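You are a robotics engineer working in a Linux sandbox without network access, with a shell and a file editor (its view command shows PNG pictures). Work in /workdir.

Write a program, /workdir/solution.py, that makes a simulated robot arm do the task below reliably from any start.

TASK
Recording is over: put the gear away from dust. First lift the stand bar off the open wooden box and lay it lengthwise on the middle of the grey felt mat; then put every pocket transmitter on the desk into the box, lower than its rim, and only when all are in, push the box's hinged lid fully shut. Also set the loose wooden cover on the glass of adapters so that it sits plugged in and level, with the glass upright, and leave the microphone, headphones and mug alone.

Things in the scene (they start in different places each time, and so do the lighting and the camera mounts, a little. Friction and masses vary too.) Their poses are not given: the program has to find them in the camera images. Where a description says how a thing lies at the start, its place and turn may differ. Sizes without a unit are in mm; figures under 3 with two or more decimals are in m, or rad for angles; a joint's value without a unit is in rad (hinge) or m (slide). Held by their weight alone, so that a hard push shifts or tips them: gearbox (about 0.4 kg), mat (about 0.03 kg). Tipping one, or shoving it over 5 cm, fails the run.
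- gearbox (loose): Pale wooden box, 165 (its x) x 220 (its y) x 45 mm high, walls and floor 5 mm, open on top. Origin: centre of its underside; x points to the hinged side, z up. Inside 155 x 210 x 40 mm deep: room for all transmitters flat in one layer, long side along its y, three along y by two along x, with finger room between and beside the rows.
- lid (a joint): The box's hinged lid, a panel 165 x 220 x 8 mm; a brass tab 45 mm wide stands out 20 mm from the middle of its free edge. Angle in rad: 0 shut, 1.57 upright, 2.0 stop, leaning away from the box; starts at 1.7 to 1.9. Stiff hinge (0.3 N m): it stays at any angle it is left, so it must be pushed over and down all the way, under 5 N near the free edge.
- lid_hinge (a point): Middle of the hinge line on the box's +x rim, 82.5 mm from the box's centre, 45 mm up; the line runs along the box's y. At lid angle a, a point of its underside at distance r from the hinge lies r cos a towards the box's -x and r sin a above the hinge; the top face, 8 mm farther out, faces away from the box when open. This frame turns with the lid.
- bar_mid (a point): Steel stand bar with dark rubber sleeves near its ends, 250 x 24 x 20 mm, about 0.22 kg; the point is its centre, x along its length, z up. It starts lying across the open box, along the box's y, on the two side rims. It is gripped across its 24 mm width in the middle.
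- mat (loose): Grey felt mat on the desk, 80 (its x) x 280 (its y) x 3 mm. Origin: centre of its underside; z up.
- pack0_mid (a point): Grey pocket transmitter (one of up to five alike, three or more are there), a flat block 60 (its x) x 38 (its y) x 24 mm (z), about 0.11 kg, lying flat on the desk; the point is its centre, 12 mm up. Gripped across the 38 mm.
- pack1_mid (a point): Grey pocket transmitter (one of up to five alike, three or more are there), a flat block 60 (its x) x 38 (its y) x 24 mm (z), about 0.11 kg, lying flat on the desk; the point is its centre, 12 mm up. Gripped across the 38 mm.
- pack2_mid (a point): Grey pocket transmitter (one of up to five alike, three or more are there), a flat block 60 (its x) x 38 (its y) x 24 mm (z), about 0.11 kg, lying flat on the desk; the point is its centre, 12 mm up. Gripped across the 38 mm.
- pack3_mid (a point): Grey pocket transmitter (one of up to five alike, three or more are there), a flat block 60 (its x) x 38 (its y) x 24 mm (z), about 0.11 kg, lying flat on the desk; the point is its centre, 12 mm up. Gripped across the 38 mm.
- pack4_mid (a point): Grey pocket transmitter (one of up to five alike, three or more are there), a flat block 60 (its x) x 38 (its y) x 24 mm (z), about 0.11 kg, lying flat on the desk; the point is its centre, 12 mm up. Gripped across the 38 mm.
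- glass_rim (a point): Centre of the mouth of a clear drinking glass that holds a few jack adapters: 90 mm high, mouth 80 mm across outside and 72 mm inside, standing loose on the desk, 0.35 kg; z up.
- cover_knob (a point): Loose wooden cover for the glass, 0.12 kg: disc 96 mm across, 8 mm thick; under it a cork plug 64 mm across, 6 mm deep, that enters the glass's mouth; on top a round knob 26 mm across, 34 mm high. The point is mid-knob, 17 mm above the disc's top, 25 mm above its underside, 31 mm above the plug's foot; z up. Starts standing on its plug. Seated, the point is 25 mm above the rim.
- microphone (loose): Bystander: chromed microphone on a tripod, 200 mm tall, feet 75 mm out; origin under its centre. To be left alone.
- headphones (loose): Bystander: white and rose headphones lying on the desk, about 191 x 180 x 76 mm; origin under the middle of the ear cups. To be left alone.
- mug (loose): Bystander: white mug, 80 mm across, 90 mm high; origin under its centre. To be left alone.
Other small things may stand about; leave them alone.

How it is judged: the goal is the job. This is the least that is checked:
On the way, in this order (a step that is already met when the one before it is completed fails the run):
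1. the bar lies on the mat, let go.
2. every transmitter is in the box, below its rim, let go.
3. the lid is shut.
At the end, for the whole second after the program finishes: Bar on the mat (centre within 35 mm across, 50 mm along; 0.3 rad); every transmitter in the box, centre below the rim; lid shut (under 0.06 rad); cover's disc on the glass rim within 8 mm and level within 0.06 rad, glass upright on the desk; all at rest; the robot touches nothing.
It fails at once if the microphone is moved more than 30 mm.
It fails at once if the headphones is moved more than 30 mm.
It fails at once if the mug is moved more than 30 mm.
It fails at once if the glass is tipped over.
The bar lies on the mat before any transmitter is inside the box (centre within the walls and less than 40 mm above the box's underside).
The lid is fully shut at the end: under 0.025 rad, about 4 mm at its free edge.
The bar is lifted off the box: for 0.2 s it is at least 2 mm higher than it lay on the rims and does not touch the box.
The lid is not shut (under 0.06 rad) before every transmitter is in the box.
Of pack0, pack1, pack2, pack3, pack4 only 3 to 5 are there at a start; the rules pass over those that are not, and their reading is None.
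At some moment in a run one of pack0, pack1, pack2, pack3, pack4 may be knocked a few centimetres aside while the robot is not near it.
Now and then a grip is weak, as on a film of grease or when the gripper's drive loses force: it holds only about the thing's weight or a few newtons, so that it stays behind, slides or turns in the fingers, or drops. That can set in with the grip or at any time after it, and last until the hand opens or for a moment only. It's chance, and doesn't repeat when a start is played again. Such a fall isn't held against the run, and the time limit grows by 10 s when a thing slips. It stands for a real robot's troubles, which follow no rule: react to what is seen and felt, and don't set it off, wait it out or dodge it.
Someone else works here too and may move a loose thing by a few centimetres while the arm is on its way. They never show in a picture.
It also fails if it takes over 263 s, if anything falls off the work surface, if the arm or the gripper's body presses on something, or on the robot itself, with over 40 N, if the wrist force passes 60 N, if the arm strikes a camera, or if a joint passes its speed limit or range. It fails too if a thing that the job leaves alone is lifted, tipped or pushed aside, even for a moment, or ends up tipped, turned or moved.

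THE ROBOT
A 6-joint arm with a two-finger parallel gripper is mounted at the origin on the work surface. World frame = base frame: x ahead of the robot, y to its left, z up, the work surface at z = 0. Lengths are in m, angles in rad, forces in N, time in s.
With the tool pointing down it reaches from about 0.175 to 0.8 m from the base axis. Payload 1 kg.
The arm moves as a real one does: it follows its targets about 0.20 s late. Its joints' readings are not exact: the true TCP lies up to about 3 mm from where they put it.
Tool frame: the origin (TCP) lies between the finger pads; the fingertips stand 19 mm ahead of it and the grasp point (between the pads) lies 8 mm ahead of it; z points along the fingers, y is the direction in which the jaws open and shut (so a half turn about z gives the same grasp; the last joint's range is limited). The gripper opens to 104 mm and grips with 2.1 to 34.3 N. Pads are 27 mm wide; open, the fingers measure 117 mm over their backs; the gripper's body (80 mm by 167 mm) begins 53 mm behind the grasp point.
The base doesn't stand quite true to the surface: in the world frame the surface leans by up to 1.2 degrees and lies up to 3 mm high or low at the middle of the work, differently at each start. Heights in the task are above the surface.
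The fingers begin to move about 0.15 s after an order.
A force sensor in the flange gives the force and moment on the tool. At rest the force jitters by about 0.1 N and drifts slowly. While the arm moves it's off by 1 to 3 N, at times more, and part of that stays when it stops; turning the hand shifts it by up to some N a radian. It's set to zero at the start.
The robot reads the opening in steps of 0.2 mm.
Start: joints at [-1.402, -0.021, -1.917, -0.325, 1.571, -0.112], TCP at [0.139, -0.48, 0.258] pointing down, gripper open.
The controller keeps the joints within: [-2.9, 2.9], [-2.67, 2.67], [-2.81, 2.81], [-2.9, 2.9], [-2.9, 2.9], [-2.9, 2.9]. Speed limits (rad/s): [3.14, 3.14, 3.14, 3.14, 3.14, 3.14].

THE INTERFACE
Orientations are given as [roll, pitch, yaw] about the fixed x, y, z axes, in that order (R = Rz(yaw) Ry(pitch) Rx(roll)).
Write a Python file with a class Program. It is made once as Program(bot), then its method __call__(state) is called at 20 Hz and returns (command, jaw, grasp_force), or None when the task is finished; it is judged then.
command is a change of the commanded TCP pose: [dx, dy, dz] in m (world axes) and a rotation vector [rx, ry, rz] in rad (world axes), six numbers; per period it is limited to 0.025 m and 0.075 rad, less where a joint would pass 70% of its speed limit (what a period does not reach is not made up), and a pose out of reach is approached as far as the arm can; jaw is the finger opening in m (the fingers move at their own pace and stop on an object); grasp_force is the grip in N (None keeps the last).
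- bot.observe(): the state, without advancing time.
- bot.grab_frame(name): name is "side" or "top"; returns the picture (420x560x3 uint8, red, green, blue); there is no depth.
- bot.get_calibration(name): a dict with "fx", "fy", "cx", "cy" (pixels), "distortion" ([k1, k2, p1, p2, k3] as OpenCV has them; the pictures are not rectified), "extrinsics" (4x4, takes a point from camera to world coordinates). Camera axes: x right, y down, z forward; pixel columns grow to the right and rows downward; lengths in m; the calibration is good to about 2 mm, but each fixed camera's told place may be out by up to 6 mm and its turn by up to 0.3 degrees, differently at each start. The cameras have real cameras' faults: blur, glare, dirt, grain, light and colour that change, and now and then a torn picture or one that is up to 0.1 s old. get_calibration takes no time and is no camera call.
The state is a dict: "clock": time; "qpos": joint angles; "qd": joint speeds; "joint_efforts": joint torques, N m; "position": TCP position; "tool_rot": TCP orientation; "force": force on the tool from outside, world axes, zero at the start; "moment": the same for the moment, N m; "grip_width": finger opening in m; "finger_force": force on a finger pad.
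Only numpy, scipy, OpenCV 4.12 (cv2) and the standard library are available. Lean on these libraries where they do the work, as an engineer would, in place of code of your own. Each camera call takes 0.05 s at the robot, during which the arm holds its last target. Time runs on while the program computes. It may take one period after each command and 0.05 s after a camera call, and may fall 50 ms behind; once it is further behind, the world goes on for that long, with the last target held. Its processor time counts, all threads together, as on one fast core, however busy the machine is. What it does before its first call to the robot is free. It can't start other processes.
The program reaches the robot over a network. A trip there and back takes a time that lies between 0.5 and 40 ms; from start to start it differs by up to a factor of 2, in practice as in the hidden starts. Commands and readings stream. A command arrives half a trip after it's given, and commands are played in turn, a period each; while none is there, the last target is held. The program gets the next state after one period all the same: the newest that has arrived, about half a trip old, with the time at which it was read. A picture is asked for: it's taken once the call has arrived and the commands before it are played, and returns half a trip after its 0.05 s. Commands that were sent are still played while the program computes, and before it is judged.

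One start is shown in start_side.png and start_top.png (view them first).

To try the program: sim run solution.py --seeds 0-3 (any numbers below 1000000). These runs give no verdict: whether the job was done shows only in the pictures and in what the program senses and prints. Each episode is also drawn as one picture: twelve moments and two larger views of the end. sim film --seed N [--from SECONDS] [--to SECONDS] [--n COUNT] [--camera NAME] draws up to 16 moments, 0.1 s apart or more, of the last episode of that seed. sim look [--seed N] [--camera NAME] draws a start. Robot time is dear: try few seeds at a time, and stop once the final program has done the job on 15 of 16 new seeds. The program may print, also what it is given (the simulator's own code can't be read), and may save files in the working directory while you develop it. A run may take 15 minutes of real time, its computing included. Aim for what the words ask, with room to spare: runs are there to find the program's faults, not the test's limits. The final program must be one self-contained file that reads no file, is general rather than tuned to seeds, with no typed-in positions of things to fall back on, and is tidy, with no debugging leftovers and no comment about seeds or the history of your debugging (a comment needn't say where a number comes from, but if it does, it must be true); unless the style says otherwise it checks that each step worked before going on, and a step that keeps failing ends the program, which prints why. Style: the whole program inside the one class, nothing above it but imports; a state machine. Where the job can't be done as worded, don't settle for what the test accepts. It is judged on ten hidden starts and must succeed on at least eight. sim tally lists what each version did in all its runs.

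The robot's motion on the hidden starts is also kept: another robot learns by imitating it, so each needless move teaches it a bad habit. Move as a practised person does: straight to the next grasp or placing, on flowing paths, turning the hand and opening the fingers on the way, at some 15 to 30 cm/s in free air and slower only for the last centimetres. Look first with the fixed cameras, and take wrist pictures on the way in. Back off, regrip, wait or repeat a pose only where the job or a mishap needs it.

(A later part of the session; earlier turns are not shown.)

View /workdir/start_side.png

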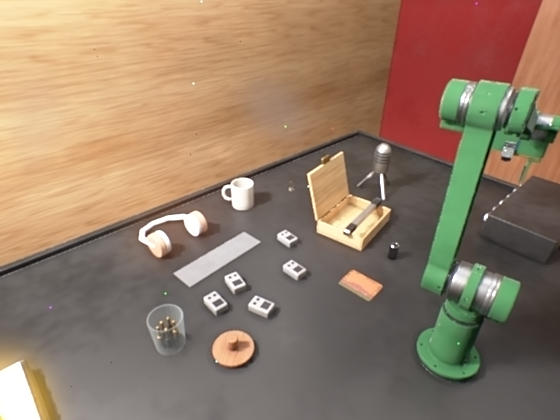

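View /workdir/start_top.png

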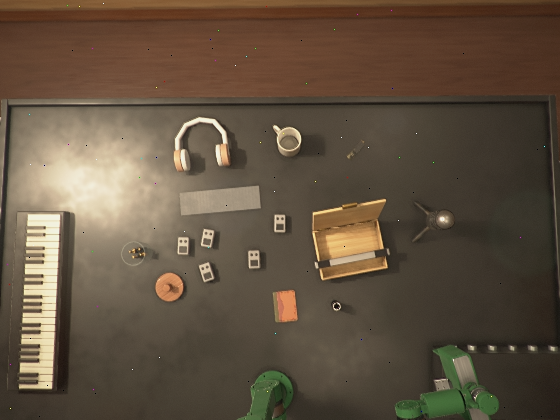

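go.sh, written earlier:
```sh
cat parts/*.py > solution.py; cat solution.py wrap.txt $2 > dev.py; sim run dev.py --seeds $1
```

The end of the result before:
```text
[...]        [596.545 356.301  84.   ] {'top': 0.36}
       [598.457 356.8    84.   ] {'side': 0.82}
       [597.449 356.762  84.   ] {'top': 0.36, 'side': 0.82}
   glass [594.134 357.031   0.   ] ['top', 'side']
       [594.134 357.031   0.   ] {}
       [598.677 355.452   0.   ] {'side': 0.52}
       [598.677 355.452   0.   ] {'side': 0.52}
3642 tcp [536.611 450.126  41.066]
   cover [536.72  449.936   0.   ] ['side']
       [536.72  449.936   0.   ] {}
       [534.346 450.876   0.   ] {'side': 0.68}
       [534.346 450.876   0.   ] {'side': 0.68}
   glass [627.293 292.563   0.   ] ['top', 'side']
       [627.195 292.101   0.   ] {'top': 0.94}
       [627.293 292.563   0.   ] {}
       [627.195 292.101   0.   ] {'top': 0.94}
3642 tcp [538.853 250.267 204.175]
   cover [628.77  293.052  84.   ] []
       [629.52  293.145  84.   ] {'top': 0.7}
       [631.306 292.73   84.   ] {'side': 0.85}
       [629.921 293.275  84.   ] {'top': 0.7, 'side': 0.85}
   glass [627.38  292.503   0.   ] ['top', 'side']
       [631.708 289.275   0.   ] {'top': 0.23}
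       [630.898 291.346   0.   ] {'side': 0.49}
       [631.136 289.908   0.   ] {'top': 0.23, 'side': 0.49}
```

```bash
cd /workdir && cat parts/a_head.py parts/b_states.py
```

```bash
cd /workdir && cat parts/c_vision.py
```

```bash
cd /workdir && cat parts/d_motion.py; cat go.sh wrap.txt inj.txt ed.py lg.py
```

```text
import copy
import itertools
from types import SimpleNamespace

import cv2
import numpy as np
from scipy.interpolate import BSpline
from scipy.spatial.transform import Rotation


class Program:
    """Bar onto the mat, transmitters into the box, lid shut, cover onto the glass.

    A state machine (see `run`); each state is a generator that yields one command a period
    and returns the next state.  Things are found by fitting edge models to both cameras'
    pictures.  The same fits, and fits of the hand itself, correct the cameras' poses and give
    the desk's lean.  All planning is done in the desk's frame, where the surface is z = 0.
    """

    PERIOD = 0.05

    # Things (m).
    SIZE = {"box": (0.165, 0.220, 0.045), "bar": (0.250, 0.024, 0.020), "mat": (0.080, 0.280, 0.003),
            "pack": (0.060, 0.038, 0.024), "glass": (0.080, 0.080, 0.090), "cover": (0.096, 0.096, 0.014),
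            "mug": (0.080, 0.080, 0.090)}
    WALL, LID_THICKNESS, PLUG_DEPTH, KNOB_WIDTH, KNOB_TOP = 0.005, 0.008, 0.006, 0.026, 0.048

    # Robot (m).  Hand parts are (low corner, high corner) in the tool frame.
    SHOULDER, UPPER_ARM, FOREARM, SIDEWAYS, WRIST, TOOL = 0.208, 0.3523, 0.3626, 0.0556, 0.1604, 0.1868
    PALM = ((-0.0225, -0.0835, -0.151), (0.0225, 0.0835, -0.060))
    PALM_SEEN = (0.045, 0.1656, -0.151, -0.067, 0.004)      # as pictured: thickness, length, top, bottom, green border
    HAND_CAMERA = ((-0.060, -0.018, -0.095), (-0.0225, 0.018, -0.045))
    START = np.array([0.139, -0.480, 0.258, -1.29, 0.0, 0.0])     # the first commanded pose, in the world
    TIP, PAD, FINGER, WIDEST = 0.019, 0.0135, 0.0065, 0.104

    # Colour mixes (red, green, blue) in which the things stand out.
    CHANNELS = {"grey": (0.3, 0.4, 0.3), "white": (-0.1, 0.4, 0.7), "wood": (1.0, 0.3, -0.8),
                "warm": (1.0, 0.0, -1.0), "green": (-0.6, 1.0, -0.4)}
    WORK_CENTRE, WORK_HALF = np.array([0.53, 0.0, 0.0]), (0.38, 0.62)   # the searched part of the desk
    SURE = {"box": 0.5, "bar": 0.45, "mat": 0.6, "pack": 0.56, "glass": 0.3, "cover": 0.75}   # least match scores
    TURNS = {"box": (0.05, 1, 5), "bar": (0.06, 1, 6), "mat": (0.06, 2, 6), "pack": (0.22, 1, 14)}   # step, few, many
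    MOST_PACKS = 5

    # Motion.  A pose is (x, y, z, yaw, pitch, roll) of the TCP; zero pitch and roll point it down.
    SPEED, TURN_SPEED, ACCELERATION = 0.28, 1.2, 0.9
    GRIP_FORCE, TOUCH_FORCE, BUMP_FORCE = 25.0, 3.0, 9.0
    CLEAR_OF_VIEW = np.array([0.22, -0.25, 0.28, -0.6, 0.0, 0.0])
    PLACES_IN_BOX = ((0.036, -0.058), (0.036, 0.0), (0.036, 0.058), (-0.036, -0.045), (-0.036, 0.045))
    SETTING_DOWN = {"bar": (0.03, 0.03), "pack": (0.052, 0.019), "cover": (0.02, 0.003)}   # straight descent, leeway
    LID_OPENING = 0.064
    MOST_FAILURES, TIME_LIMIT = 4, 255.0

    def __init__(self, bot):
        self.bot = bot
        self.state = None
        self.target, self.target_tool = self.START[:3], self.tool_axes(self.START)     # as commanded, in the world
        self.jaw = self.WIDEST
        self.box = self.bar = self.mat = self.glass = self.cover = self.mug = None
        self.packs = []
        self.job = None                                # the thing being worked on
        self.held = None                               # how it sits in the hand
        self.push = np.zeros(6)                        # force and moment of the last contact
        self.blocked = self.seated = False
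        self.unseen_obstacles = []                     # felt in the box
        self.failures = {}
        self.machine = self.run()

    def __call__(self, state):
        self.state = state
        if state["clock"] > self.TIME_LIMIT:
            return self.give_up("out of time")
        return next(self.machine, None)

    # ------------------------------------------------------------------ states

    def run(self):
        step = self.survey
        while step is not None:
            step = yield from step()

    @staticmethod
    def give_up(reason):
        print("Stopped:", reason)

    def failed(self, reason, next_step):
        """Count a failure of the present job; go on with `next_step` unless it keeps failing."""
        count = self.failures[id(self.job)] = self.failures.get(id(self.job), 0) + 1
        print(f"{self.state['clock']:.1f} s, {self.job.kind}: {reason}")
        if count > self.MOST_FAILURES:
            return self.give_up(f"the work on the {self.job.kind} keeps failing")
        return next_step

    def survey(self):
        """Find everything before moving."""
        for attempt in range(3):
            self.start_cameras()
            views = self.look(frames=2 + 2 * attempt)
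            self.mat = self.find_mat(views)
            self.box = self.find_box(views)
            bar = self.new_thing("bar", *self.box.pos[:2], z=self.box.size[2])
            self.bar = self.candidates(bar, views, 0.08, self.box.yaw + np.pi / 2 + np.linspace(-0.25, 0.25, 11))[0]
            self.cover = self.search("cover", views)[0]
            self.fit(self.bar, views)
            self.fit(self.cover, views, learn=True)
            self.packs = self.find_packs(views, [])
            self.glass, self.mug = self.find_glass_and_mug(views)
            unseen = [thing.kind for thing in self.things() if thing.score < self.SURE[thing.kind] or not thing.marks]
            unseen += ["transmitters"] * (len(self.packs) < 3)
            if not unseen:
                self.refresh_poses()
                yield from self.wait(1)
                return self.choose
        return self.give_up("could not find: " + ", ".join(unseen))

    def choose(self):
        """Take up the first part of the work that is not done."""
        yield from ()
        loose = [pack for pack in self.packs if not self.stowed(pack)]
        if not self.on_mat():
            self.job = self.bar
        elif loose:
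            if self.box.lid < 1.5:
                return self.give_up("a transmitter is outside and the lid is no longer open")
            loose.sort(key=lambda pack: (-pack.pos[2].round(2), self.distance(pack, self.box)))
            self.job = self.roomiest(loose, lambda pack: self.plan_grasp(pack).merit, 0.008)
        elif self.box.lid > 0.05:
            self.job = self.box
            return self.shut_lid
        elif not self.seated:
            self.job = self.cover
        else:
            print(f"Done after {self.state['clock']:.1f} s with {len(self.packs)} transmitters in the box.")
            return None
        return self.pick

    def pick(self):
        thing = self.job
        for check in (lambda: self.last_look(thing), None):
            grasp = self.plan_grasp(thing)
            outcome = yield from self.travel(grasp.pose, thing.size[2] + 0.015, grasp.opening, check)
            if outcome != "moved":
                break
        if outcome != "arrived":
            return self.failed(f"could not reach around it ({outcome})", self.recover)
        self.jaw = 0.0
        yield from self.fingers_at_rest() if thing is self.cover else self.wait(2)
        views = self.look()
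        self.sight_hand(views)
        if thing is self.cover:
            self.track(thing, views, refit=True)
        self.track_all(views, but=thing)
        yield from self.fingers_at_rest()
        width = self.state["grip_width"]
        if not grasp.width - 0.006 < width < grasp.width + 0.009:
            self.jaw = grasp.opening
            yield from self.fingers_at_rest()
            return self.failed(f"the fingers closed to {width * 1000:.0f} mm", self.recover)
        self.take_measured_pose(self.state)
        pose = self.measured_pose()
        tool = self.tool_axes(pose)
        offset, axes = (thing.pos - pose[:3]) @ tool, tool.T @ self.axes(thing)
        if thing is not self.cover:
            offset[1] = -axes[1, 2] * thing.size[2] / 2                  # the jaws have centred it
        self.held = SimpleNamespace(offset=offset, axes=axes, width=width)
        return self.place

    def place(self):
        thing, destination = self.job, self.destination()
        rise, leeway = self.SETTING_DOWN[thing.kind]
        for check in (lambda: self.last_look(destination), None):
            goal = self.plan_placing(thing)
            if goal is None:
                return self.give_up("there is no room left in the box")
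            outcome = yield from self.travel(goal, rise, check=check, to_touch=True)
            if outcome != "moved":
                break
        if outcome == "lost":
            self.held = None
            return self.failed("it slipped out of the fingers", self.recover)
        early = self.measured_pose()[2] - goal[2]
        print('DBG placed', thing.kind, outcome, round(early * 1000, 1), self.push.round(2))
        if outcome == "contact" and early < leeway:
            return self.release
        self.blocked = outcome == "contact"
        return self.failed(f"setting down ended {early * 1000:.0f} mm high ({outcome})", self.reconsider)

    def reconsider(self):
        """After setting down went wrong: lift a little, and see how the thing is held and what is in its way."""
        thing = self.job
        obstacle = copy.copy(thing)
        self.carry_along(obstacle)
        yield from self.lift(0.025 if thing is self.cover else 0.06)
        views = self.look(frames=2)
        changed = self.track_all(views, but=thing)
        self.carry_along(thing)
        expected = thing.pos
        if self.find_in_hand(thing, views):
            pose = self.measured_pose()
            self.held.offset = (thing.pos - pose[:3]) @ self.tool_axes(pose)
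            changed |= np.linalg.norm(thing.pos - expected) > 0.003
        print('DBG reconsider', changed, (thing.pos - expected).round(4))
        if self.blocked and not changed:
            if thing is self.cover:
                # The plug's edge met the rim; the moment tells on which side.
                side = np.array([-self.push[4], self.push[3], 0.0])
                self.glass.pos, self.glass.marks = self.glass.pos - 0.004 * side / np.linalg.norm(side), {}
            elif thing.kind == "pack":
                obstacle.pos[2] = self.WALL
                self.unseen_obstacles.append(obstacle)
        return self.place

    def release(self):
        thing = self.job
        self.carry_along(thing)
        thing.pos[2] = {"bar": self.mat.size[2], "pack": self.WALL, "cover": self.glass.size[2] - self.PLUG_DEPTH}[thing.kind]
        thing.pitch = 0.0
        self.jaw = self.held.width + (0.007 if thing.kind == "pack" else 0.02)
        self.held = None
        yield from self.wait(1) if thing.kind == "pack" else self.fingers_at_rest()
        if thing is self.cover:
            return self.check_cover
        views = self.look()
        self.sight_hand(views)
        self.track_all(views, but=thing)
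        if thing is self.bar and (self.track(thing, views) == "missing" or not self.on_mat()):
            return self.failed("it does not lie on the mat", self.recover)
        if all(map(self.stowed, self.packs)):
            self.packs += self.find_packs(views, self.packs)
        yield from self.fingers_at_rest()
        return self.choose

    def shut_lid(self):
        """Pinch the lid and swing it past upright, since a plain pull would drag the box; then push it down."""
        for check in (lambda: self.last_look(self.box), None):
            swing, push = self.plan_lid()
            opening = self.LID_OPENING
            if len(swing):
                opening += 0.25 * (self.box.lid - np.pi / 2 - abs(swing[0, 5]))
            outcome = yield from self.travel(swing[0] if len(swing) else push[0], 0.06, min(opening, self.WIDEST), check)
            if outcome != "moved":
                break
        if outcome != "arrived":
            return self.failed(f"could not reach the lid ({outcome})", self.recover)
        if len(swing):
            self.jaw = 0.0
            yield from self.fingers_at_rest()
            print('DBG pinch', self.state['grip_width'])
            if not 0.003 < self.state["grip_width"] < 0.025:
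                self.jaw = self.LID_OPENING
                return self.failed("the fingers missed the lid", self.recover)
        path = np.array([*swing[:-1], *push])
        let_go = (len(path) - len(push), lambda: setattr(self, "jaw", self.LID_OPENING))
        outcome = yield from self.follow(path, [let_go], to_touch=True, speed=0.18, firm=True)
        self.jaw = self.LID_OPENING
        gap = self.measured_pose()[2] - push[-1, 2]
        print('DBG lid', outcome, round(gap * 1000, 1))
        if outcome != "contact" or gap > 0.006:
            return self.failed(f"the lid did not shut ({outcome}, {gap * 1000:.0f} mm short)", self.recover)
        self.box.lid, self.box.marks = 0.0, {}
        return self.choose

    def check_cover(self):
        """Withdraw, and see that the cover sits on the glass and the lid is still shut."""
        pose = self.commanded_pose()
        away = np.r_[-0.1 * pose[:2] / np.linalg.norm(pose[:2]), 0.08, 0, 0, 0]
        yield from self.travel(pose + away, 0.0)
        views = self.look(frames=2)
        seen = self.track(self.cover, views, refit=True)
        print('DBG cover', seen, (self.cover.pos - self.glass.pos).round(4))
        self.seated = seen == "moved" and self.distance(self.cover, self.glass) < 0.007
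        if not self.seated:
            return self.failed("it does not sit on the glass", self.recover)
        self.job = self.box
        if self.track(self.box, views) == "missing":
            return self.failed("the lid does not look shut", self.recover)
        return self.choose

    def recover(self):
        """With an empty hand, rise and look for the job's thing; if that does not settle it, clear the view first."""
        thing, pose = self.job, self.commanded_pose()
        sure = self.SURE[thing.kind]
        yield from self.lift(max(0.06 * (thing is self.box), thing.pos[2] + thing.size[2] + 0.09 - pose[2], 0))
        if thing is not self.box and self.failures[id(thing)] == 1:
            views = self.look(frames=2)
            if self.track(thing, views) == "same" or self.find_again(thing, views, pose, 0.12, sure + 0.12):
                self.track_all(views, but=thing)
                return self.choose
        yield from self.travel(self.CLEAR_OF_VIEW, 0.0)
        views = self.look(frames=3)
        if thing is self.box:
            self.track(thing, views)
            self.find_lid(views)
        self.track_all(views, but=thing)
        reach = 0.15 if thing is self.cover else 0.25
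        if self.locate(thing, views)[0] != "same" and not self.find_again(thing, views, pose, reach, sure - 0.08):
            return self.give_up(f"cannot find the {thing.kind} again, or it lies so that it cannot be gripped")
        return self.choose

    # ------------------------------------------------------------------ what is known

    def things(self):
        return [self.box, self.mat, self.bar, self.glass, self.cover, *self.packs]

    def destination(self):
        return {"bar": self.mat, "pack": self.box, "cover": self.glass}[self.job.kind]

    def track_all(self, views, but=None):
        """Follow all things that are not shut in or done with; True if one has moved."""
        things = [thing for thing in self.things() if thing is not but and (thing.kind != "pack" or self.box.lid > 1)
                  and not (thing is self.bar and self.on_mat())]
        seen = [self.track(thing, views) for thing in things]
        if set(seen) - {"same", "hidden"}:
            print('DBG all', round(self.state['clock'], 1), [(t.kind, s, t.pos.round(3).tolist()) for t, s in zip(things, seen) if s not in ("same", "hidden")])
        return "moved" in seen

    def last_look(self, thing):
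        """One picture on the way in, and more if it does not show the thing in its place.  None if all is well."""
        if self.locate(thing, self.look(("side",)))[0] == "same":
            return None
        views = self.look()
        seen = self.track(thing, views)
        print('DBG look', round(self.state['clock'], 1), thing.kind, seen)
        if seen == "moved":
            self.track_all(views, but=self.job if self.held else thing)
        return seen if seen == "moved" or (seen == "missing" and not self.held) else None

    def on_mat(self):
        across, along, height = self.into_thing(self.mat, self.bar.pos)
        askew = self.wrap(self.bar.yaw - self.mat.yaw - np.pi / 2, np.pi)
        return abs(across) < 0.025 and abs(along) < 0.035 and abs(askew) < 0.2 and height < 0.01

    def stowed(self, pack):
        return pack.pos[2] < 0.01 and self.over(pack, self.box, self.WALL + 0.01)

    def carry_along(self, thing):
        """Put the held thing's pose where the hand has it now."""
        pose = self.measured_pose()
        tool = self.tool_axes(pose)
        length = tool @ self.held.axes[:, 0]
        thing.pos, thing.yaw, thing.marks = pose[:3] + tool @ self.held.offset, np.arctan2(length[1], length[0]), {}
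```

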